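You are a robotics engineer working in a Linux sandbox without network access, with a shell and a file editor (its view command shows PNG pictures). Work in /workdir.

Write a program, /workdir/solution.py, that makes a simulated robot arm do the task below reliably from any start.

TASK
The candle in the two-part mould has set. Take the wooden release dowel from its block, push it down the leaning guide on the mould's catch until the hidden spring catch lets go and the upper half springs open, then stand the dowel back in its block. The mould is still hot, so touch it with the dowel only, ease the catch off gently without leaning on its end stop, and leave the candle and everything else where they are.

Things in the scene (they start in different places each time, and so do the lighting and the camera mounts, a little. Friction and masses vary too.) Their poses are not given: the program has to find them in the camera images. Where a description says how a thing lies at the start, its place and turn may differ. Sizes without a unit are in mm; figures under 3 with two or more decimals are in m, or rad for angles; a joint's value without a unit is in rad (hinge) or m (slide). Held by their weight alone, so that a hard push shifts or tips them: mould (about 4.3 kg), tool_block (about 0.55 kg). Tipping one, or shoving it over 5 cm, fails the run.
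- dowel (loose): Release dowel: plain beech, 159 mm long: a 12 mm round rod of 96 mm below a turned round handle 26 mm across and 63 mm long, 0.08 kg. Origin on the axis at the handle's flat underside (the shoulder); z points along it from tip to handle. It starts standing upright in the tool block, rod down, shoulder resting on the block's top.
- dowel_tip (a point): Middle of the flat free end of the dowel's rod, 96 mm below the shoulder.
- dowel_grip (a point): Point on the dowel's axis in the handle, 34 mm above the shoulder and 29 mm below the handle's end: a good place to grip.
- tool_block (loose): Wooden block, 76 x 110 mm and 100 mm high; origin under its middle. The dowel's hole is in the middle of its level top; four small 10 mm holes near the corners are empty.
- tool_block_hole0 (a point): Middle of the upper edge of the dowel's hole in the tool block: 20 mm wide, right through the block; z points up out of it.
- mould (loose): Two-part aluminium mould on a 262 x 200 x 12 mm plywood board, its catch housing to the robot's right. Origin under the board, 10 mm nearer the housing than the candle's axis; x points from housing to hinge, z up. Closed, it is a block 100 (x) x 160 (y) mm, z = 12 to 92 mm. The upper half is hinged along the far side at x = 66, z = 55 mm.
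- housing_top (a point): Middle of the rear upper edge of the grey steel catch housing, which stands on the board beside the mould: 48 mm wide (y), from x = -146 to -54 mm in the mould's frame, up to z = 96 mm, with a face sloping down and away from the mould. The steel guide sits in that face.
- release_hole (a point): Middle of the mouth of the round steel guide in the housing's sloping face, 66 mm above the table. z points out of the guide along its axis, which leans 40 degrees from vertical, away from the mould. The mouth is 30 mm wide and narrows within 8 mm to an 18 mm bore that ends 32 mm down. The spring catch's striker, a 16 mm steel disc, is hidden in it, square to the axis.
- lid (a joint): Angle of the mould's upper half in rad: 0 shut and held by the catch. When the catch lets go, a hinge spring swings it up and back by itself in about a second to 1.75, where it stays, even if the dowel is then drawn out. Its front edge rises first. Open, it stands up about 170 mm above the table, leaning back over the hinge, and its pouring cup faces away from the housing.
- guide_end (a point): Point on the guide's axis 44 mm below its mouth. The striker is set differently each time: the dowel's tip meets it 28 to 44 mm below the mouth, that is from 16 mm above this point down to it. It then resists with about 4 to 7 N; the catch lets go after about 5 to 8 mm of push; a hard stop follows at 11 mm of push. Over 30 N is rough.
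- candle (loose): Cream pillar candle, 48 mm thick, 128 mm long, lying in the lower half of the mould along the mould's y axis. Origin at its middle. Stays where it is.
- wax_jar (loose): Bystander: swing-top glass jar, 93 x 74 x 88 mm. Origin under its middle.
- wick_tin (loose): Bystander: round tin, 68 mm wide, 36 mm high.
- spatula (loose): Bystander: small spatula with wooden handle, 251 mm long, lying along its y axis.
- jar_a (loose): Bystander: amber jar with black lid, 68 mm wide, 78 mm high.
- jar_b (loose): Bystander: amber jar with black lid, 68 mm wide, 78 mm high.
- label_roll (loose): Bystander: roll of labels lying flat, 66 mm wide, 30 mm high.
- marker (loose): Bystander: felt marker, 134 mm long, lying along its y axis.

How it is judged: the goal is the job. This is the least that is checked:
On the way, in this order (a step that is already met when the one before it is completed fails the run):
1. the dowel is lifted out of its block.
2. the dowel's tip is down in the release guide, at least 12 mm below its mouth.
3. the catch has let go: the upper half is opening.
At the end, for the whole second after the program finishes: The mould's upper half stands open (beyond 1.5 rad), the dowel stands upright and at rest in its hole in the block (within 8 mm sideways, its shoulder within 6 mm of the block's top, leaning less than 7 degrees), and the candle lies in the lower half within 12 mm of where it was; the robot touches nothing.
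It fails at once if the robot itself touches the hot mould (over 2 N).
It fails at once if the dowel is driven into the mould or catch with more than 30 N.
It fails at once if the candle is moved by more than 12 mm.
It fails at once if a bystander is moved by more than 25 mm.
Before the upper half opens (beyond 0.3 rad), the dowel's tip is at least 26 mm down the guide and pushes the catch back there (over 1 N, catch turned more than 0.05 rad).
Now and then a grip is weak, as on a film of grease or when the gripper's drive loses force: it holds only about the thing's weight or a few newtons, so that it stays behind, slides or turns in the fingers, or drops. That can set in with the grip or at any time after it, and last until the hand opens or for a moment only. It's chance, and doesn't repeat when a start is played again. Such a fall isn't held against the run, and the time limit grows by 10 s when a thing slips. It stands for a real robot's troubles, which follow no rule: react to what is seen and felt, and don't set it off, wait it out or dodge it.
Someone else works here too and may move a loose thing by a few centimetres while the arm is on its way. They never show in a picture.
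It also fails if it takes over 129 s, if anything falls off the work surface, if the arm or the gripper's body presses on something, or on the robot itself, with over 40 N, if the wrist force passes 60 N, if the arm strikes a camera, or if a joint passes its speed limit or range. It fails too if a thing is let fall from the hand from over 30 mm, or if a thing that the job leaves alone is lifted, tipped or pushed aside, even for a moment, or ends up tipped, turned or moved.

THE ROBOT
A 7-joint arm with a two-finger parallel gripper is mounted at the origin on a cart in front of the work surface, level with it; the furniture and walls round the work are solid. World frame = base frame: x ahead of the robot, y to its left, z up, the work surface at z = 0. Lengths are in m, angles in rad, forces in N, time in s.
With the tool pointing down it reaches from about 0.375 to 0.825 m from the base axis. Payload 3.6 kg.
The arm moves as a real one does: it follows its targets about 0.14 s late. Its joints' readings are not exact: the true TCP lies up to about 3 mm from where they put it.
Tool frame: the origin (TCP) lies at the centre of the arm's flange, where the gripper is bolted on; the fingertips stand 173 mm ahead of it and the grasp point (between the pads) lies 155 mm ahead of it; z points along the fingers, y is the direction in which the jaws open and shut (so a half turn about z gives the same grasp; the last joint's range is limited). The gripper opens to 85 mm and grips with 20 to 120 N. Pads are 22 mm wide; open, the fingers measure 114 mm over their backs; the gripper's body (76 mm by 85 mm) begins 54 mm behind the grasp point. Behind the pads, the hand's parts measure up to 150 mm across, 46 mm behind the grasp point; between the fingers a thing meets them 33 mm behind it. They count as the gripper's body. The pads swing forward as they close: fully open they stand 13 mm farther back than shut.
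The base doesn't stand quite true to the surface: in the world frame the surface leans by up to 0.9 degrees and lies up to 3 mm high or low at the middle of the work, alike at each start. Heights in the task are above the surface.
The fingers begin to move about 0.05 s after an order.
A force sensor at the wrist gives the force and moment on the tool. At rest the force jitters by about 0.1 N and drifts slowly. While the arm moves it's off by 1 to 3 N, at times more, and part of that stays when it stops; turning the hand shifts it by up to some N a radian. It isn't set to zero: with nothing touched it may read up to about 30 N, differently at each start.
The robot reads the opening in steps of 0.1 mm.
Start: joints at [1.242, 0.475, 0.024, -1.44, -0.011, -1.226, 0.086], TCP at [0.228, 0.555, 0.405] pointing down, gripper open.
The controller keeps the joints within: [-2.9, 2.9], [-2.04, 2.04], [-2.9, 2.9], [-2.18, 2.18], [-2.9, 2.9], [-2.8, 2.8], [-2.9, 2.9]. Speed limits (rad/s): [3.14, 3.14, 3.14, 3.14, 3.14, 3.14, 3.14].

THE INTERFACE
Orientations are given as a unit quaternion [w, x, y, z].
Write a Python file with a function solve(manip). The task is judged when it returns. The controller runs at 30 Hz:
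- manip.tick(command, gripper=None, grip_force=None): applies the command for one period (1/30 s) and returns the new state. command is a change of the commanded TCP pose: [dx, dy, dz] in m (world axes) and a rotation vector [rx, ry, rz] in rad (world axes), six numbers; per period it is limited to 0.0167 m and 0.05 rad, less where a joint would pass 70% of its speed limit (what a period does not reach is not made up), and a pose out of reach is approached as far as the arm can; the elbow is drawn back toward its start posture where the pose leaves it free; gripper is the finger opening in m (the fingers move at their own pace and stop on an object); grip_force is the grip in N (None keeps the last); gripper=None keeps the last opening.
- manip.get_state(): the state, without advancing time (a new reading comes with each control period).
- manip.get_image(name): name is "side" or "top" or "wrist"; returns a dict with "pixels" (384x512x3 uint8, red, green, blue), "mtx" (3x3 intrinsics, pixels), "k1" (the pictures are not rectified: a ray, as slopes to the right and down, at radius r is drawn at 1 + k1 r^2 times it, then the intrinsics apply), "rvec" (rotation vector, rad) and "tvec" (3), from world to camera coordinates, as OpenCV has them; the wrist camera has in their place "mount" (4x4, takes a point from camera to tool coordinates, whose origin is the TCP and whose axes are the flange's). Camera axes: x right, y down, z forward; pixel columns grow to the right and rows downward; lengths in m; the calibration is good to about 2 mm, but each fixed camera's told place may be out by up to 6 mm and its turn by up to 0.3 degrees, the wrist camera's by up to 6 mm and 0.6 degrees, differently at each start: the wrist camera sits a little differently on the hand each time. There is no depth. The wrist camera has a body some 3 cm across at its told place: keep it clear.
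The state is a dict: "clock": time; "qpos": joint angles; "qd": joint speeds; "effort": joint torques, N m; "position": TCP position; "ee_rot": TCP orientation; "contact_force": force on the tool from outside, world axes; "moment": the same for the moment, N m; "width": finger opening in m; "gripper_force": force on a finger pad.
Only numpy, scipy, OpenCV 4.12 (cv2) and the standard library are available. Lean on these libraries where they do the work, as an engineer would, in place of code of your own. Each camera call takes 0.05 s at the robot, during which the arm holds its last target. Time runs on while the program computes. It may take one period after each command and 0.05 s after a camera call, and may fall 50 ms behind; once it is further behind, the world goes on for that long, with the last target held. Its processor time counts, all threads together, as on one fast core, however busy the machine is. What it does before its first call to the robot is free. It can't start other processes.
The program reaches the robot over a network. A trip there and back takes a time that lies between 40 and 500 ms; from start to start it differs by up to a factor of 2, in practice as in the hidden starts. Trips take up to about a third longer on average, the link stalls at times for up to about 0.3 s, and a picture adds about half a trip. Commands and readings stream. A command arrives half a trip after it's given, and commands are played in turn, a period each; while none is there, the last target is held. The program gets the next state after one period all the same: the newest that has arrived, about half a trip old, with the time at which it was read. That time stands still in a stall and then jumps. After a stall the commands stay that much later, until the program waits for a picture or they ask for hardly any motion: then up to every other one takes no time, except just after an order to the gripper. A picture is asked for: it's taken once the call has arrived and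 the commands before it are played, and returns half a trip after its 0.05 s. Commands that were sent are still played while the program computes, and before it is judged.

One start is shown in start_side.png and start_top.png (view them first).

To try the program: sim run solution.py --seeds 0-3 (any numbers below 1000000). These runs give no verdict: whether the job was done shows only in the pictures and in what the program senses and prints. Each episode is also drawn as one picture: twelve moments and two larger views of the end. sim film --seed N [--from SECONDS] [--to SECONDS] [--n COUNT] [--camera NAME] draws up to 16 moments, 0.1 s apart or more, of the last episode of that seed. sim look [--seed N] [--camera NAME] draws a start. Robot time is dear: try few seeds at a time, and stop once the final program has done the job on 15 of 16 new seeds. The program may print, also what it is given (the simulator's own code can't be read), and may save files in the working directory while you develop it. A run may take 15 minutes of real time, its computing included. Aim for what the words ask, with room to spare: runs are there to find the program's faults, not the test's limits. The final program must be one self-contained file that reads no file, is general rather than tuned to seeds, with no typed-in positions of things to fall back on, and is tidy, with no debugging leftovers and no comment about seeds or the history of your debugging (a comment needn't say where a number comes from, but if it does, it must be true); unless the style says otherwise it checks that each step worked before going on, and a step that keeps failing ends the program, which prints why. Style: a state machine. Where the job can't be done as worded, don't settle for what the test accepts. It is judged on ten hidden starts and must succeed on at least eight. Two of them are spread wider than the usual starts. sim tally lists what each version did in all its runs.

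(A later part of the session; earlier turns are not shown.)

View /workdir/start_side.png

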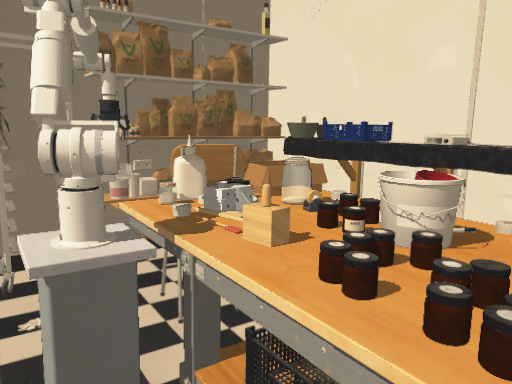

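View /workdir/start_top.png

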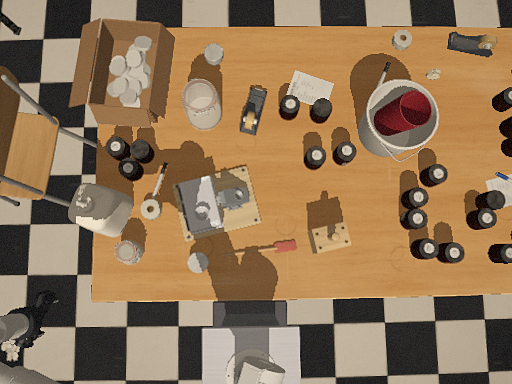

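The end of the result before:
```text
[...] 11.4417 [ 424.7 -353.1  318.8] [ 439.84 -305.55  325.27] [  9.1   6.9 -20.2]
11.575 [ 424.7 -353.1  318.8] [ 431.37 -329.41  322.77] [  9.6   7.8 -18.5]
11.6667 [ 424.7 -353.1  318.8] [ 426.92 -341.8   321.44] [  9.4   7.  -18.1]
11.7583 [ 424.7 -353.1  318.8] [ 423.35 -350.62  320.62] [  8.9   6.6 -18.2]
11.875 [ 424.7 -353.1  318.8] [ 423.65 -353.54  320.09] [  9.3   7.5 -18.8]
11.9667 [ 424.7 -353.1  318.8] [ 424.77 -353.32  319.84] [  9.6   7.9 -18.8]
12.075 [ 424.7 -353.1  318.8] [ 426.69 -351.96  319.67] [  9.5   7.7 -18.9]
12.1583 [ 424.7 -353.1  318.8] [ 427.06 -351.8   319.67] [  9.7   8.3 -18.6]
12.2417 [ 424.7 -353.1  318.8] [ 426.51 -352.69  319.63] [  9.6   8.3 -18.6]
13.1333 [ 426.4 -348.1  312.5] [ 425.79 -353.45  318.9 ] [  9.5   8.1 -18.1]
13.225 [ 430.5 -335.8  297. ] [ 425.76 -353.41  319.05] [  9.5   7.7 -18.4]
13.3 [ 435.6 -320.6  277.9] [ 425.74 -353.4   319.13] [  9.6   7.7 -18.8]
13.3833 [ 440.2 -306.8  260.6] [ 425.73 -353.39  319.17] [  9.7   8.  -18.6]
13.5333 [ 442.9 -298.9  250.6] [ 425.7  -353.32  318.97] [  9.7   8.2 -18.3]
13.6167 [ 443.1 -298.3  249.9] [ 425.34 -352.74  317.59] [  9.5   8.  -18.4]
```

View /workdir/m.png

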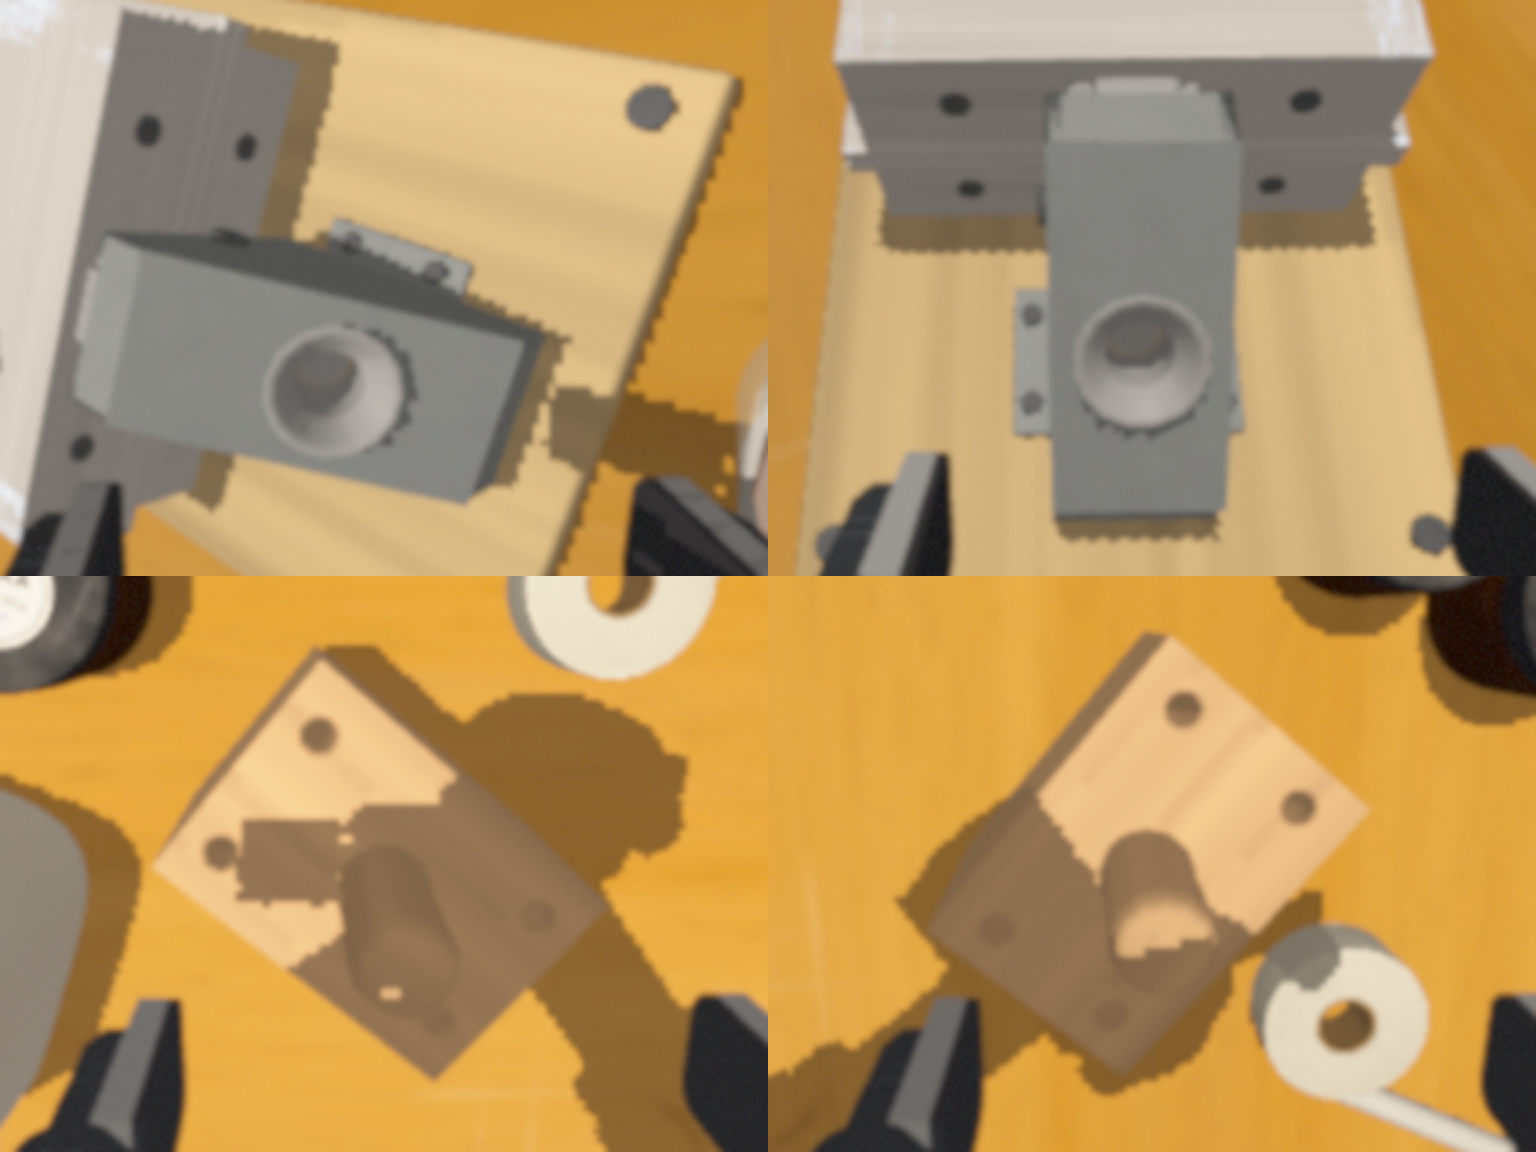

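```bash
cd /workdir; cat > ba0.py <<'E'
import pickle,cv2,numpy as np
from scipy.spatial.transform import Rotation as Rot
from scipy.optimize import least_squares
np.set_printoptions(precision=2,suppress=True,linewidth=150)
log,ims=pickle.load(open('d/p1.pkl','rb'))
z4=lambda X,Y:(170+(X-1)/3,90+(Y-1)/3)
z5=lambda X,Y:(150+(X-769)/3,100+(Y-1)/3)
z7=lambda X,Y:(150+(X-1)/3,110+(Y-577)/3)
z8=lambda X,Y:(140+(X-769)/3,110+(Y-577)/3)
G=dict(dy=48,dz1=72,dz0=32,sx0=-158,sx1=80,sy=88,sz=14,mx=-115,tx=-72,lz=34,bx0=-170,hx=24,hy=41)
def pts(g):
    return dict(dUR=(-40,-g['dy'],g['dz1']),dUL=(-40,g['dy'],g['dz1']),dLR=(-40,-g['dy'],g['dz0']),dLL=(-40,g['dy'],g['dz0']),
     sR=(g['sx0'],-g['sy'],g['sz']),sL=(g['sx0'],g['sy'],g['sz']),sFR=(g['sx1'],-g['sy'],g['sz']),m=(g['mx'],0,66),
     tR=(g['tx'],-24,96),tL=(g['tx'],24,96),lR=(-146,-24,g['lz']),lL=(-146,24,g['lz']),rR=(-54,-24,96),rL=(-54,24,96),
     cR=(-40,-80,92),cL=(-40,80,92),fR=(60,-80,92),fL=(60,80,92),bR=(g['bx0'],-100,12),bL=(g['bx0'],100,12),bFR=(g['bx0']+262,-100,12),
     h1=(g['hx'],g['hy'],100),h2=(-g['hx'],g['hy'],100),h3=(-g['hx'],-g['hy'],100),h4=(g['hx'],-g['hy'],100),
     k1=(38,55,100),k2=(-38,55,100),k3=(-38,-55,100),k4=(38,-55,100))
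O=[(4,'dUR',z4(148,130)),(4,'dLR',z4(246,147)),(4,'dUL',z4(82,447)),(4,'sR',z4(650,107)),(4,'m',z4(334,392)),(4,'tR',z4(141,252)),(4,'tL',z4(107,417)),(4,'lR',z4(526,342)),(4,'lL',z4(466,503)),(4,'rR',z4(106,235)),(4,'rL',z4(73,397)),(4,'bR',z4(733,76)),(4,'sL',(317.5,316.5)),
(5,'dUL',z5(955,104)),(5,'dUR',z5(1305,101)),(5,'dLL',z5(971,188)),(5,'dLR',z5(1272,185)),(5,'sR',z5(1430,535)),(5,'m',z5(1142,362)),(5,'tL',z5(1046,142)),(5,'tR',z5(1242,141)),(5,'lL',z5(1056,515)),(5,'lR',z5(1225,512)),(5,'cL',z5(835,61)),(5,'cR',z5(1434,56)),(5,'fL',(183,38.5)),(5,'fR',(351,38)),
(1,'sFR',(204.5,89)),(1,'sR',(361.5,142.5)),(1,'sL',(316.5,250.5)),(1,'bFR',(196,78)),(2,'sR',(348,130.5)),(2,'sL',(288.5,278)),(2,'bFR',(113,39.5)),(2,'fR',(98,51)),(2,'fL',(66,250)),(3,'sR',(353,123.5)),(3,'sL',(301,267)),(3,'m',(271,190)),
(7,'h1',z7(318,735)),(7,'h2',z7(220,852)),(7,'h3',z7(437,1021)),(7,'h4',z7(537,915)),(7,'k1',z7(321,658)),(7,'k2',z7(152,864)),(7,'k3',z7(435,1081)),(7,'k4',z7(606,908)),
(8,'h2',z8(1183,709)),(8,'h1',z8(1298,807)),(8,'h4',z8(1111,1014)),(8,'h3',z8(996,929)),(8,'k2',z8(1170,636)),(8,'k1',z8(1370,809))]
def res(v):
    g=dict(zip(G,v[18:]));P=pts(g);r=[]
    for i,n,uv in O:
        _,im,s=ims[i]
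        o=v[12:18] if n[0] in 'hk' else v[6:12]
        X=Rot.from_euler('zyx',o[[5,4,3]]).apply(np.array(P[n],float))+o[:3]
        X=Rot.from_quat(s['ee_rot'],scalar_first=True).inv().apply(X-s['position']*1e3)
        M=im['mount'];c=Rot.from_rotvec(v[3:6]).inv().apply(M[:3,:3].T@(X-M[:3,3]*1e3-v[:3]))
        q=c[:2]/c[2];q=q*(1+im['k1']*q@q);r+=list((q*im['mtx'][0,0]+im['mtx'][:2,2]-uv)/.5)
    return np.r_[r,v[:3]/3,v[3:6]/.006,v[[8,14]]/3,v[[9,10,15,16]]/.01]
v=np.r_[np.zeros(6),528,-40,0,0,0,1.25,592,284,0,0,0,-.7,list(G.values())]
s=least_squares(res,v,loss='soft_l1',x_scale='jac');v=s.x
print(v[:3],np.degrees(v[3:6]),v[6:9],np.degrees(v[9:12]),v[12:15],np.degrees(v[15:18]));print(dict(zip(G,v[18:].round(1).tolist())))
for o,r in zip(O,s.fun[:2*len(O)].reshape(-1,2)*.5):print(o[:2],r,end='; ')
E
python3 ba0.py
```

```text
[ 1.8  -1.65  3.51] [ 0.25 -0.1   0.05] [524.35 -46.77   0.45] [-0.67  0.39 72.14] [584.44 280.65  -8.21] [ -0.43   0.46 -39.79]
{'dy': 49.9, 'dz1': 74.3, 'dz0': 30.1, 'sx0': -151.5, 'sx1': 79.3, 'sy': 87.9, 'sz': 12.6, 'mx': -115.5, 'tx': -69.0, 'lz': 30.7, 'bx0': -167.8, 'hx': 22.1, 'hy': 42.2}
(4, 'dUR') [0.45 0.07]; (4, 'dLR') [0.22 0.32]; (4, 'dUL') [-0.1   0.12]; (4, 'sR') [0.4  0.08]; (4, 'm') [-0.72  0.23]; (4, 'tR') [ 0.82 -2.13]; (4, 'tL') [-0.52  0.79]; (4, 'lR') [-0.29 -1.17]; (4, 'lL') [ 0.73 -0.16]; (4, 'rR') [-0.3  -1.98]; (4, 'rL') [-0.84  0.04]; (4, 'bR') [ 1.56 -1.61]; (4, 'sL') [0.24 0.58]; (5, 'dUL') [ 0.23 -0.12]; (5, 'dUR') [ 0.4  -0.05]; (5, 'dLL') [ 0.07 -0.18]; (5, 'dLR') [ 0.04 -0.13]; (5, 'sR') [-0.24  0.02]; (5, 'm') [0.32 0.03]; (5, 'tL') [-0.08  0.08]; (5, 'tR') [-0.52 -0.14]; (5, 'lL') [-1.54 -1.29]; (5, 'lR') [-0.3  -1.15]; (5, 'cL') [-0.17  0.69]; (5, 'cR') [0.13 0.92]; (5, 'fL') [0.31 0.07]; (5, 'fR') [-0.74 -0.  ]; (1, 'sFR') [-0.08  0.26]; (1, 'sR') [ 0.28 -0.33]; (1, 'sL') [0.21 0.12]; (1, 'bFR') [ 0.25 -1.29]; (2, 'sR') [-0.89 -0.03]; (2, 'sL') [-0.15 -0.43]; (2, 'bFR') [-1.43 -1.43]; (2, 'fR') [0.52 0.32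]; (2, 'fL') [0.4  0.21]; (3, 'sR') [-5.84  0.04]; (3, 'sL') [-0.42  0.63]; (3, 'm') [0.19 1.4 ]; (7, 'h1') [0.24 0.  ]; (7, 'h2') [0.23 0.03]; (7, 'h3') [-0.05  0.05]; (7, 'h4') [0.   0.58]; (7, 'k1') [-0.3   0.83]; (7, 'k2') [0.13 0.45]; (7, 'k3') [-0.62 -0.24]; (7, 'k4') [-0.14 -1.4 ]; (8, 'h2') [0.16 0.06]; (8, 'h1') [0.38 0.33]; (8, 'h4') [-0.06  0.32]; (8, 'h3') [ 0.24 -0.01]; (8, 'k2') [ 0.16 -0.24]; (8, 'k1') [-0.15 -0.07];
```

```bash
cd /workdir; for s in $(seq 8 39); do sim look --seed $s --camera top; done | tail -1; for s in 1 2 3 4 5 6 7 8; do sim look --seed $s --camera wrist; done | tail -1; python3 -c "
import pickle,cv2,numpy as np
log,ims=pickle.load(open('d/p1.pkl','rb'))
I=[cv2.imread('start_top.png'),cv2.imread('pics/look_5.png'),cv2.imread('pics/look_7.png')]+[ims[i][1]['pixels'][...,::-1] for i in (3,4,7)]
def f(a):
    a=cv2.GaussianBlur(a.astype('f4'),(0,0),.7)+1
    return cv2.applyColorMap(np.clip(a[...,0]/a[...,2]*220,0,255).astype('u1'),cv2.COLORMAP_TURBO)
I=[f(a) for a in I]
W=np.hstack([cv2.resize(cv2.imread(f'pics/look_{i}.png'),(192,144)) for i in range(43,51)])
cv2.imwrite('m.png',np.vstack([np.hstack(I[k:k+3]) for k in (0,3)]+[W]))"
```

View /workdir/m.png

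```text
picture: /workdir/pics/look_42.png
picture: /workdir/pics/look_50.png
```

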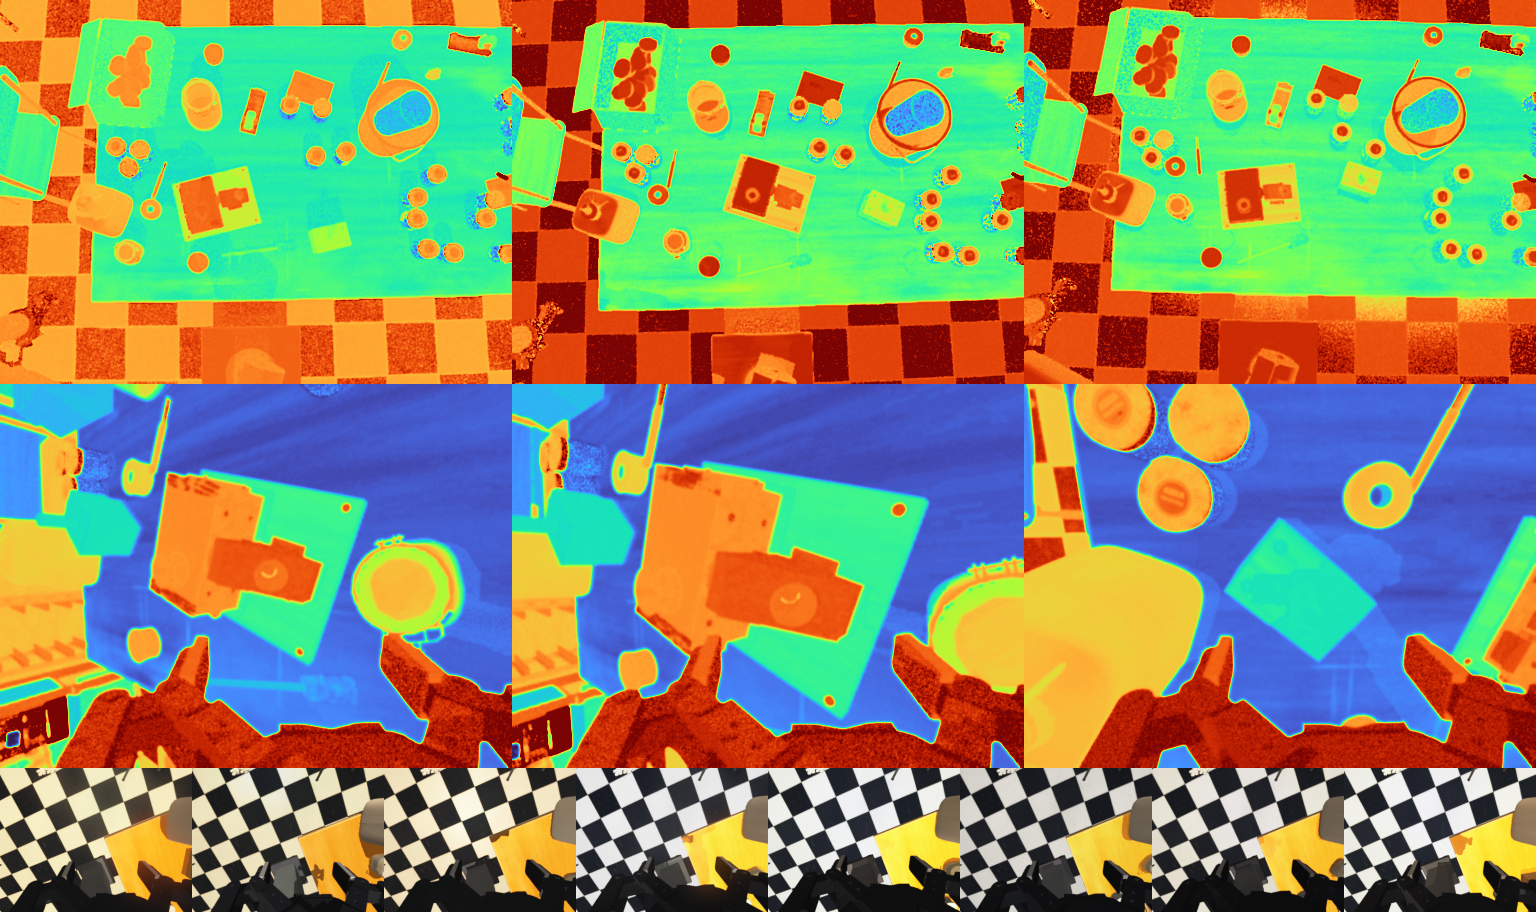

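```bash
cd /workdir; cat > vis1.py <<'E'
import cv2
import numpy as np
from scipy.ndimage import map_coordinates
from scipy.optimize import least_squares
from scipy.spatial.transform import Rotation

MM = 1e-3
EX, EY, EZ = np.eye(3)


def pose(rotation=None, position=(0, 0, 0)):
    T = np.eye(4)
    T[:3, :3] = np.eye(3) if rotation is None else rotation
    T[:3, 3] = position
    return T


def turn(rotvec):
    return cv2.Rodrigues(np.asarray(rotvec, float))[0]


def apply(T, points):
    return np.asarray(points) @ T[:3, :3].T + T[:3, 3]


def unit(v):
    return v / np.linalg.norm(v, axis=-1, keepdims=True)


def grid(xs, ys):
    return np.stack(np.meshgrid(xs, ys, indexing="ij"), -1).reshape(-1, 2)


class View:
    def __init__(self, image, tool=None):
        self.K, self.k1, self.tool = np.asarray(image["mtx"]), image["k1"], tool
        if tool is None:
            self.camera = np.linalg.inv(pose(turn(image["rvec"]), np.ravel(image["tvec"])))
        else:
            self.camera = tool @ image["mount"]
        self.told = self.camera
        self.pixels = image["pixels"]
        rgb = cv2.GaussianBlur(image["pixels"].astype(np.float32), (0, 0), 0.6) + 2
        self.light = np.log(rgb.mean(2) + 8)
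        ratio = rgb[..., 2] / rgb[..., 0]
        bench = np.percentile(ratio[(ratio < 0.6) & (rgb[..., 0] > 60)], 35)
        self.pale = np.clip((ratio - bench) / (0.92 - bench), -0.2, 1.2)

    def project(self, points, camera=None):
        camera = self.camera if camera is None else camera
        p = (points - camera[:3, 3]) @ camera[:3, :3]
        q = np.clip(p[..., :2] / np.maximum(p[..., 2:], 1e-3), -1.8, 1.8)
        return q * (1 + self.k1 * (q * q).sum(-1, keepdims=True)) * self.K.diagonal()[:2] + self.K[:2, 2]

    def spots(self, place, radius):
        sigma = 0.6 * radius * self.K[0, 0] / np.linalg.norm(place - self.camera[:3, 3])
        smooth = cv2.GaussianBlur(self.light, (0, 0), sigma)
        xx, xy, yy = (cv2.Sobel(smooth, -1, a, 2 - a, scale=0.25) for a in (2, 1, 0))
        least = (xx + yy) / 2 - np.hypot((xx - yy) / 2, xy)
        return np.clip(least * (sigma ** 2 + 1) / 0.04, 0, 1)


def sample(image, uv):
    uv = np.asarray(uv, np.float32)
    return cv2.remap(image, uv.reshape(len(uv), -1, 2), None, cv2.INTER_LINEAR).reshape(uv.shape[:-1])


BLOCK_TEMPLATE = [
    ("spot", 100, grid([-22, 22], [-42, 42]), 1.0),
    ("wood", 100, grid([-30, -10, 10, 30], [-50, -28, -9, 9, 28, 50]), 1.5),
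    ("wood", 100, np.r_[grid([-50, 50], [-45, -15, 15, 45]), grid([-25, 0, 25], [-67, 67])], -0.7),
]
MOULD_TEMPLATE = [
    ("spot", 12, grid([-151, 79], [-88, 88]), 0.5),
    ("spot", 74, grid([-40], [-50, 50]), 0.2),
    ("wood", 12, np.r_[grid([-135, -110, -85], [-92, -70, 70, 92]), grid([-160], [-70, -45, 45, 70])], 0.8),
    ("metal", 92, grid([-34, 10, 54], [-74, -37, 0, 37, 74]), 0.6),
    ("metal", 66, grid([-106], [-18, 0, 18]), 0.2),
    ("metal", 36, grid([-140], [-18, 0, 18]), 0.2),
    ("wood", 12, np.r_[grid([-150, -110, -70], [-110, 110]), grid([-179], [-80, -30, 30, 80])], -0.5),
]


def match(view, template, centre, reach, yaws, step):
    """Best place and turn on the bench for a template, within reach of a centre: (pose, score)."""
    cues = {"spot": view.spots(np.r_[centre[:2], 0.06], 5 * MM),
            "wood": np.clip(np.minimum(view.pale - 0.1, 0.8 - view.pale) / 0.12, 0, 1),
            "metal": np.clip((view.pale - 0.55) / 0.2, 0, 1)}
    margin = int(max(np.hypot(*xy.T).max() for _, _, xy, _ in template) * MM / step) + 2
    nx, ny = (int(r / step) for r in reach)
    xs = centre[0] + step * np.arange(-nx - margin, nx + margin + 1)
    ys = centre[1] + step * np.arange(-ny - margin, ny + margin + 1)
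    plane = np.c_[grid(xs, ys), np.full(xs.size * ys.size, centre[2])].reshape(xs.size, ys.size, 3)
    pixels = {z: view.project(plane + EZ * z * MM) for z in {layer[1] for layer in template}}
    maps = [sample(cues[cue], pixels[z]) * (weight / len(xy)) for cue, z, xy, weight in template]
    best, best_score = None, -np.inf
    for yaw in yaws:
        R = turn(EZ * yaw)
        score = np.zeros((2 * nx + 1, 2 * ny + 1), np.float32)
        for layer, (_, _, xy, _) in zip(maps, template):
            for i, j in np.rint(xy @ R[:2, :2].T * MM / step).astype(int) + margin:
                score += layer[i:i + 2 * nx + 1, j:j + 2 * ny + 1]
        i, j = np.unravel_index(score.argmax(), score.shape)
        if score[i, j] > best_score:
            best, best_score = pose(R, plane[i + margin, j + margin]), score[i, j]
    return best, best_score
E
cat > t1.py <<'E'
from vis1 import *
import pickle,time
log,ims=pickle.load(open('d/p1.pkl','rb'))
T=[]
for f in ['start_top.png']+[f'pics/look_{i}.png' for i in list(range(1,9))+list(range(11,42))]:
    im=dict(ims[0][1]);a=cv2.imread(f);im['pixels']=a[...,::-1].copy();t=time.process_time();v=View(im)
    M,sm=match(v,MOULD_TEMPLATE,np.array([.57,0,0]),(.22,.35),np.radians(np.arange(30,151,4)),.004)
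    B,sb=match(v,BLOCK_TEMPLATE,np.array([.55,0,0]),(.28,.55),np.radians(np.arange(0,180,5)),.0025)
    print(f,M[:2,3].round(3),round(np.degrees(np.arctan2(M[1,0],M[0,0]))),round(sm,2),B[:2,3].round(3),round(sb,2),round(time.process_time()-t,2))
    cv2.polylines(a,[v.project(apply(M,np.array([[-167,-100,12],[95,-100,12],[95,100,12],[-167,100,12]])*MM)).round().astype('i4'),v.project(apply(B,np.array([[-38,-55,100],[38,-55,100],[38,55,100],[-38,55,100]])*MM)).round().astype('i4')],True,(255,0,0))
    T.append(a[110:300,120:440])
cv2.imwrite('m.png',np.vstack([np.hstack(T[k:k+5]) for k in range(0,40,5)]))
E
python3 t1.py
```

View /workdir/m.png

```text
start_top.png [0.546 0.156] 106 2.03 [ 0.445 -0.238] 2.22 0.09
pics/look_1.png [ 0.53  -0.048] 70 2.35 [0.59  0.283] 2.35 0.09
pics/look_2.png [0.614 0.028] 102 2.23 [0.568 0.312] 2.33 0.08
pics/look_3.png [ 0.618 -0.052] 90 2.18 [ 0.475 -0.27 ] 2.33 0.08
pics/look_4.png [ 0.686 -0.028] 90 2.31 [ 0.462 -0.245] 2.4 0.08
pics/look_5.png [0.606 0.02 ] 74 2.27 [ 0.538 -0.368] 2.42 0.08
pics/look_6.png [ 0.602 -0.02 ] 82 2.18 [ 0.4   -0.388] 2.28 0.08
pics/look_7.png [0.582 0.096] 98 2.11 [ 0.633 -0.262] 2.42 0.09
pics/look_8.png [0.578 0.144] 94 2.12 [ 0.458 -0.265] 2.44 0.09
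pics/look_11.png [ 0.482 -0.008] 110 2.24 [0.483 0.232] 2.35 0.08
pics/look_12.png [0.646 0.04 ] 102 2.08 [ 0.435 -0.198] 2.35 0.08
pics/look_13.png [0.65  0.032] 78 2.2 [0.552 0.328] 2.29 0.08
pics/look_14.png [0.526 0.024] 98 2.37 [ 0.35  -0.332] 2.24 0.08
pics/look_15.png [0.526 0.008] 74 2.06 [0.53  0.275] 2.33 0.08
pics/look_16.png [0.622 0.064] 82 2.28 [0.55  0.302] 2.2 0.09
pics/look_17.png [0.51  0.052] 90 2.11 [0.385 0.22 ] 2.49 0.08
pics/look_18.png [0.594 0.076] 74 2.13 [ 0.61  -0.345] 2.42 0.08
pics/look_19.png [0.666 0.1  ] 90 2.0 [0.473 0.162] 2.38 0.08
pics/look_20.png [0.51  0.108] 98 2.31 [ 0.46  -0.302] 2.36 0.08
pics/look_21.png [0.646 0.104] 74 2.17 [ 0.5   -0.318] 2.42 0.08
pics/look_22.png [ 0.618 -0.008] 102 2.04 [0.523 0.26 ] 2.31 0.09
pics/look_23.png [ 0.606 -0.04 ] 94 2.07 [ 0.388 -0.36 ] 2.27 0.09
pics/look_24.png [0.562 0.168] 74 2.05 [ 0.595 -0.18 ] 2.31 0.08
pics/look_25.png [0.614 0.088] 94 1.53 [ 0.47 -0.16] 2.5 0.08
pics/look_26.png [0.61  0.144] 86 2.09 [ 0.6   -0.222] 2.42 0.08
pics/look_27.png [ 0.546 -0.028] 90 2.23 [0.568 0.245] 2.42 0.08
pics/look_28.png [0.622 0.112] 106 2.08 [ 0.428 -0.275] 2.34 0.08
pics/look_29.png [0.522 0.1  ] 74 2.12 [0.548 0.308] 2.2 0.08
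pics/look_30.png [0.602 0.092] 82 2.2 [0.403 0.345] 2.19 0.08
pics/look_31.png [0.654 0.1  ] 94 2.01 [0.475 0.27 ] 2.49 0.08
pics/look_32.png [ 0.55 -0.04] 82 2.11 [0.525 0.27 ] 2.33 0.08
pics/look_33.png [0.558 0.136] 70 2.06 [ 0.57  -0.143] 2.24 0.09
pics/look_34.png [0.618 0.04 ] 90 2.01 [0.425 0.278] 2.42 0.09
pics/look_35.png [0.654 0.02 ] 82 2.07 [ 0.608 -0.235] 2.4 0.09
pics/look_36.png [0.57 0.02] 78 1.8 [ 0.378 -0.19 ] 2.46 0.09
pics/look_37.png [0.554 0.048] 98 2.24 [ 0.528 -0.33 ] 2.39 0.08
pics/look_38.png [0.514 0.164] 106 2.04 [ 0.375 -0.232] 2.36 0.08
pics/look_39.png [0.546 0.008] 90 2.26 [0.408 0.188] 2.46 0.08
pics/look_40.png [0.558 0.02 ] 98 2.17 [0.435 0.308] 2.31 0.08
pics/look_41.png [ 0.614 -0.04 ] 94 2.1 [ 0.438 -0.392] 2.4 0.09
```

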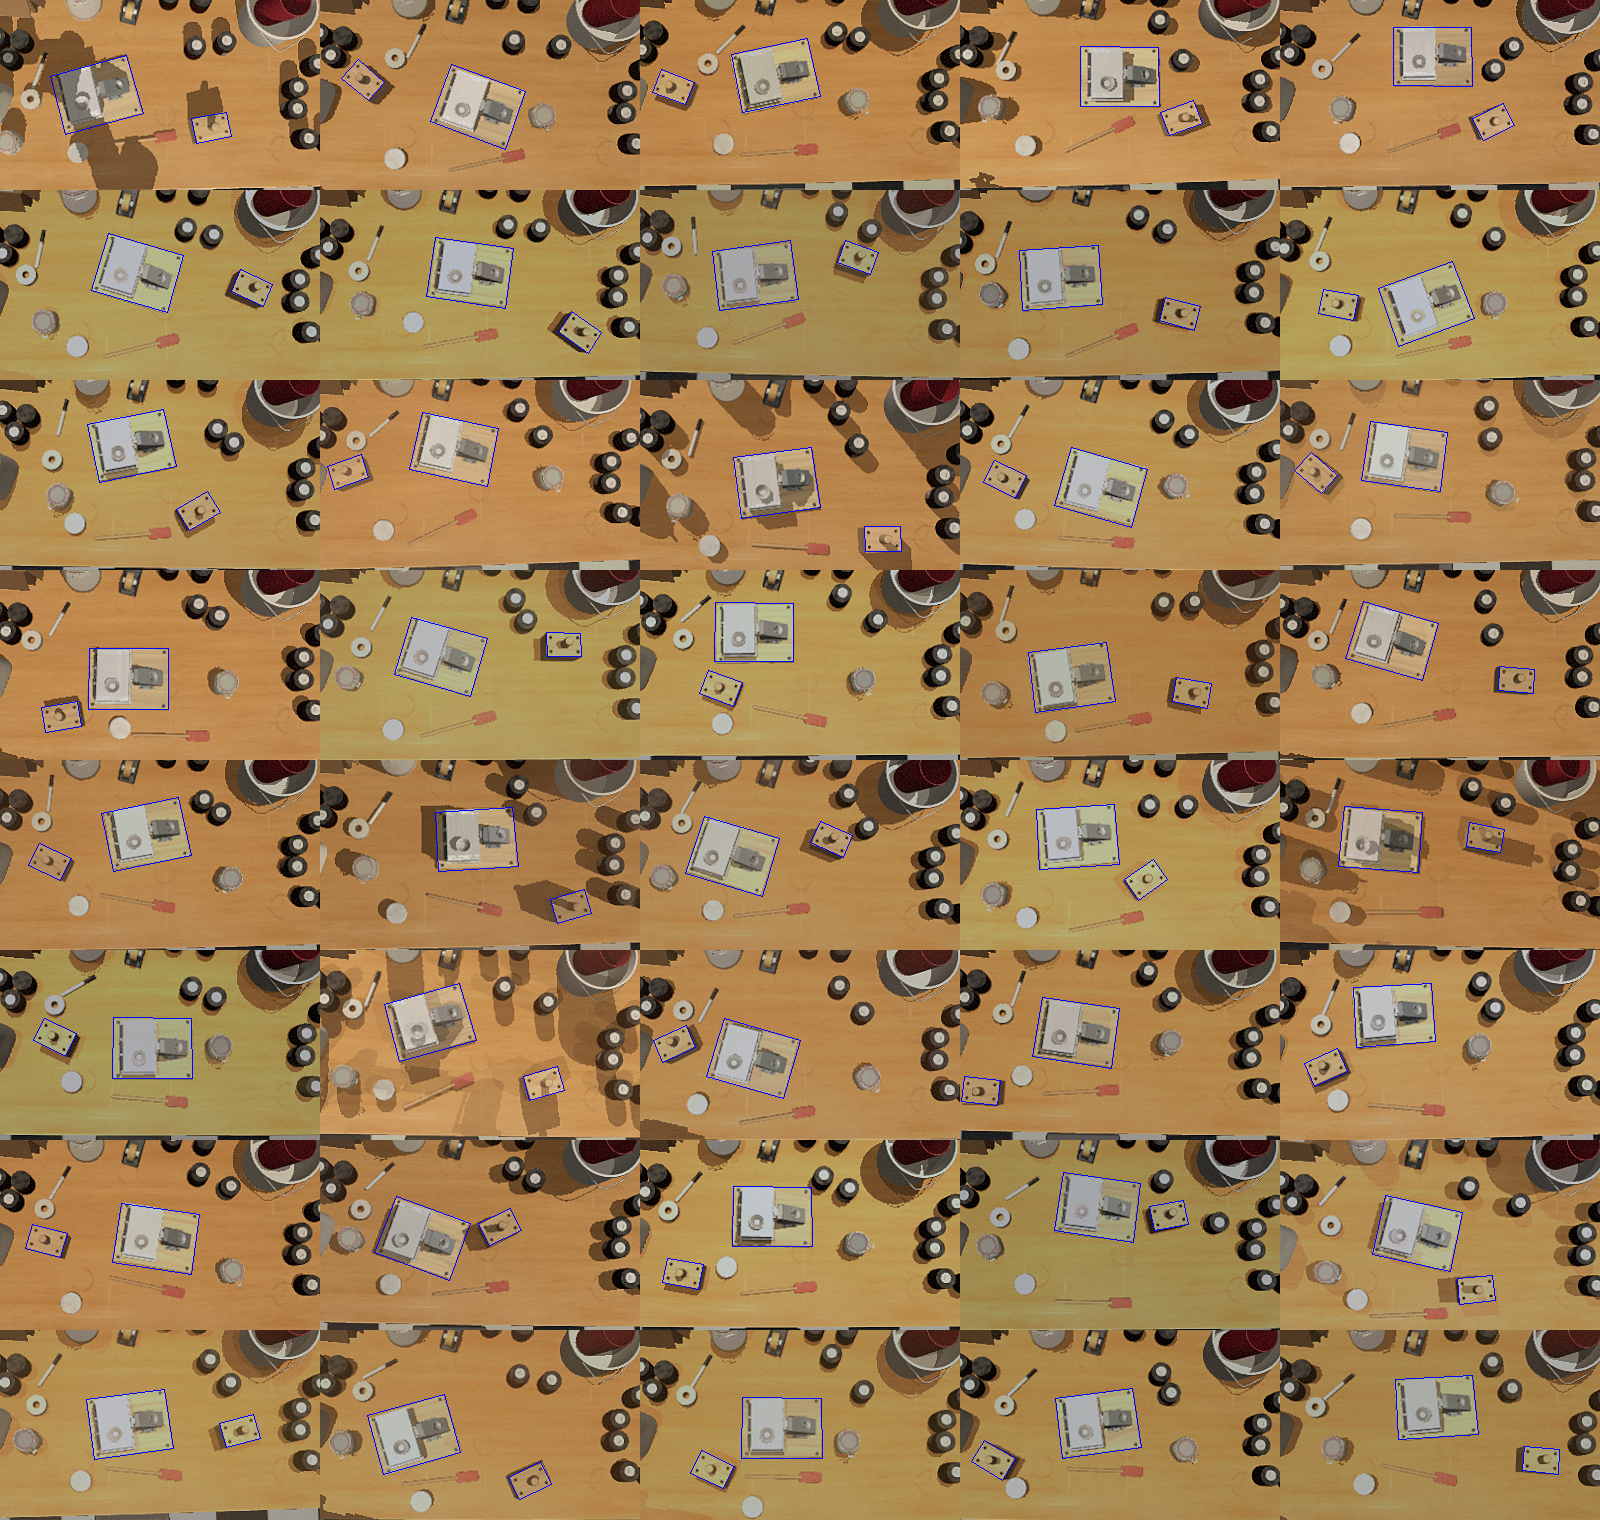

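```bash
cd /workdir; cat > vis2.py <<'E'
from vis1 import *

# An outline is an array with a row for each edge point: place, a step toward the outside, kind of edge.
DARK, PALER, ANY, HUE = range(4)


def line(a, b, outward, kind, count):
    points = a + np.outer((np.arange(count) + 1) / (count + 1), np.subtract(b, a))
    return np.c_[points * MM, np.tile(np.r_[unit(np.subtract(b, a)), outward, kind], (count, 1))]


def circle(centre, axis, radius, kind, count):
    u = unit(np.cross(axis, EY))
    angle = np.linspace(0, 2 * np.pi, count, endpoint=False)[:, None]
    out = u * np.cos(angle) + np.cross(axis, u) * np.sin(angle)
    return np.c_[(centre + radius * out) * MM, np.cross(axis, out), out, np.full(count, kind)]


GUIDE_AXIS = np.array([-np.sin(np.radians(40)), 0, np.cos(np.radians(40))])
G0=dict(hx=22,hy=42,bx=38,by=55,hr=5,dy=50,dz1=74,dz0=30,dr=4,sx=-151.5,sy=88,sz=13,sr=5.5,mx=-115.5,mr=17,tx=-69,lz=31,lx=-146,wy=24,bx0=-166,bw=100,fz=160,fx=11,fy=42.7)

def block_outline(eye,g=G0):
    parts = [circle((x, y, 100), EZ, g['hr'], DARK, 12) for x, y in grid([-g['hx'], g['hx']], [-g['hy'], g['hy']])]
    for normal, half, length in ((EX, g['bx'], 55), (-EX, g['bx'], 55), (EY, g['by'], 38), (-EY, g['by'], 38)):
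        facing = eye @ normal / MM - half
        if abs(facing) > 8:
            middle, along = normal * half + EZ * (0 if facing > 0 else 100), np.cross(EZ, normal) * length
            parts.append(line(middle - along, middle + along, normal, PALER, 10))
    return np.vstack(parts)


def mould_outline(eye,g=G0):
    parts = [circle((g['mx'], 0, 66), GUIDE_AXIS, g['mr'], ANY, 32),
             line((g['bx0'], -100, 12), (g['bx0'], 100, 12), -EX, ANY, 10),
             line((g['tx'], -24, 96), (g['tx'], 24, 96), EX, ANY, 6),
             line((g['lx'], -24, g['lz']), (g['lx'], 24, g['lz']), -EX, ANY, 6)]
    for side in (-1, 1):
        parts += [circle((-40, g['dy'] * side, z), EX, g['dr'], DARK, 10) for z in (g['dz0'], g['dz1'])]
        parts += [circle((g['sx'], g['sy'] * side, g['sz']), EZ, g['sr'], PALER, 12),
                  line((g['tx'], g['wy'] * side, 96), (g['lx'], g['wy'] * side, g['lz']), EY * side, ANY, 14),
                  line((-160, g['bw'] * side, 12), (-40, g['bw'] * side, 12), EY * side, PALER, 8)]
    return np.vstack(parts)


def finger_outline(eye,g=G0):
    parts = []
    fx,fy,fz=g['fx'],g['fy'],g['fz']
    for side in (-1, 1):
        parts += [line((-fx, fy * side, fz), (fx, fy * side, fz), EZ, DARK, 8),
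                  line((fx, fy * side, fz), (fx, (fy+7) * side, fz), EZ, DARK, 4)]
    return np.vstack(parts)


def find_edges(view, T, outline, reach):
    """Look across each outline point for its edge: (points used, pixels found, edge normals, share found)."""
    points, kind = outline[:, :3], outline[:, 9:]
    uv = view.project(apply(T, points))
    along, outward = (view.project(apply(T, points + outline[:, k:k + 3] * MM)) - uv for k in (3, 6))
    normal = unit(along[:, ::-1] * [1, -1] + 1e-12)
    normal *= np.where((normal * outward).sum(1, keepdims=True) < 0, -1, 1)
    offsets = np.arange(-reach, reach + 0.01, 0.125)

    def change(image, span):
        ahead, behind = (cv2.remap(image, np.float32(uv[:, None] + (offsets + s)[:, None] * normal[:, None]),
                                   None, cv2.INTER_CUBIC) for s in (span, -span))
        return ahead - behind

    strength = np.linalg.norm(change(view.rgb, 0.75), axis=2)
    paler = -change(view.pale, 1.5) / 0.15
    strength *= np.clip(np.select([kind == DARK, kind == PALER, kind == HUE],
                                  [change(view.light, 1) / 0.03, paler, abs(paler)], 1), 0, 1)
    peak = (strength >= np.roll(strength, 1, 1)) & (strength > np.roll(strength, -1, 1)) & (strength > 3)
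    peak[:, [0, -1]] = False
    best = (peak * np.sqrt(strength) * np.exp(-(offsets / reach) ** 2)).argmax(1)
    inside = ((uv > reach + 2) & (uv < np.array(view.pale.shape[::-1]) - reach - 3)).all(1)
    found = peak.any(1) & inside
    return found, (uv + offsets[best, None] * normal)[found], normal[found]


def fit(sightings, spread, reaches=(6, 3, 2)):
    """sightings: list of (view, outline function, function from parameters to the thing's pose in that view)."""
    x = np.zeros(len(spread))
    for reach in reaches:
        edges = []
        for view, outline_of, place in sightings:
            T = place(x * spread)
            outline = outline_of(apply(np.linalg.inv(T), view.camera[:3, 3]))
            found, uv, normal = find_edges(view, T, outline, reach)
            edges.append((view, place, outline[found, :3], uv, normal, found))

        def misses(x):
            return np.concatenate([((view.project(apply(place(x * spread), points)) - uv) * normal).sum(1)
                                   for view, place, points, uv, normal, _ in edges])

        def cost(x):
            miss, scale = misses(x), reach / 4
            return np.r_[np.sign(miss) * scale * np.sqrt(np.log1p((miss / scale) ** 2)), x]

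        x = least_squares(cost, x, method="lm", ftol=1e-3).x
    fit.edges=edges
    return x * spread, (abs(misses(x)) < 0.8).sum() / sum(len(e[-1]) for e in edges)

def nudge(x): return pose(turn(x[3:6]), x[:3])
E
sed -i 's/^        self.light = /        self.rgb = rgb\n        self.light = /' vis1.py
cat > t2.py <<'E'
from vis2 import *
import pickle,time
np.set_printoptions(precision=2,suppress=True,linewidth=150)
log,ims=pickle.load(open('d/p1.pkl','rb'))
V={i:View(ims[i][1],pose(Rotation.from_quat(ims[i][2]['ee_rot'],scalar_first=True).as_matrix(),ims[i][2]['position'])) for i in range(1,9)}
def draw(v,L,box,k=3):
    a=cv2.resize((255*(v.pixels[...,::-1]/255.)**.6).astype('u1'),None,fx=k,fy=k,interpolation=cv2.INTER_CUBIC)
    for P,c in L:
        for p in P: cv2.circle(a,tuple(np.rint((p*k+(k-1)/2)*8).astype(int).tolist()),9,c,-1,cv2.LINE_AA,3)
    x,y,w,h=box;return a[y*k:(y+h)*k,x*k:(x+w)*k]
out={}
for i in (3,4,5,6,7,8):
    v=V[i];t=time.process_time()
    if i<6: T,s=match(v,MOULD_TEMPLATE,np.array([.53,-.04,0]),(.07,.07),np.radians(np.arange(50,95,2)),.002);o=mould_outline
    else: T,s=match(v,BLOCK_TEMPLATE,np.array([.59,.28,0]),(.07,.07),np.radians(np.arange(0,180,3)),.0015);o=block_outline
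    x,q=fit([(v,o,lambda x:T@nudge(x))],np.array([.01,.01,.005,.01,.01,.05]));e=fit.edges[0];T2=T@nudge(x)
    L=[(v.project(apply(T2,e[2])),(255,0,0)),(e[3],(0,0,255))]
    y,q2=fit([(v,finger_outline,lambda x:v.tool@pose(None,x))],np.array([.004]*3),(12,5,2));e=fit.edges[0]
    L+=[(v.project(apply(v.tool@pose(None,y),e[2])),(255,0,0)),(e[3],(0,0,255))]
    print(i,s,T[:3,3]*1e3,T2[:3,3]*1e3,np.degrees(x[3:]),round(q,2),y*1e3,q2,time.process_time()-t)
    out[i]=draw(v,L,(170,100,256,200))
cv2.imwrite('m.png',np.vstack([np.hstack([out[4],out[3]]),np.hstack([out[7],out[8]])]))
E
python3 t2.py
```

View /workdir/m.png

```text
3 2.3060956 [522. -48.   0.] [520.93 -49.45   3.75] [-0.36  0.01  0.02] 0.88 [-2.34  2.59 -2.39] 0.75 0.07391064199999997
4 2.276471 [522. -48.   0.] [521.24 -50.28   2.74] [-0.45  0.18  1.87] 0.73 [ 3.66  2.54 -2.42] 0.5416666666666666 0.058018101000000044
5 2.134278 [526. -52.   0.] [524.45 -51.89   1.74] [0.21 0.39 0.35] 0.75 [-4.73  2.58 -2.29] 0.9583333333333334 0.05049700699999993
6 2.439408 [584. 280.   0.] [581.69 280.23  -2.53] [ 0.51 -0.52 -0.63] 0.92 [-4.62  2.55 -2.44] 0.9583333333333334 0.03345823400000003
7 2.3932605 [584.  278.5   0. ] [582.31 278.55  -2.14] [ 0.61 -0.   -0.52] 0.95 [-4.63  2.55 -2.42] 0.9583333333333334 0.032722842999999946
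8 2.3730838 [587. 280.   0.] [587.13 278.62  -2.09] [ 0.16  0.24 -0.54] 0.94 [-4.01  2.65 -2.5 ] 0.7916666666666666 0.033555765000000015
```

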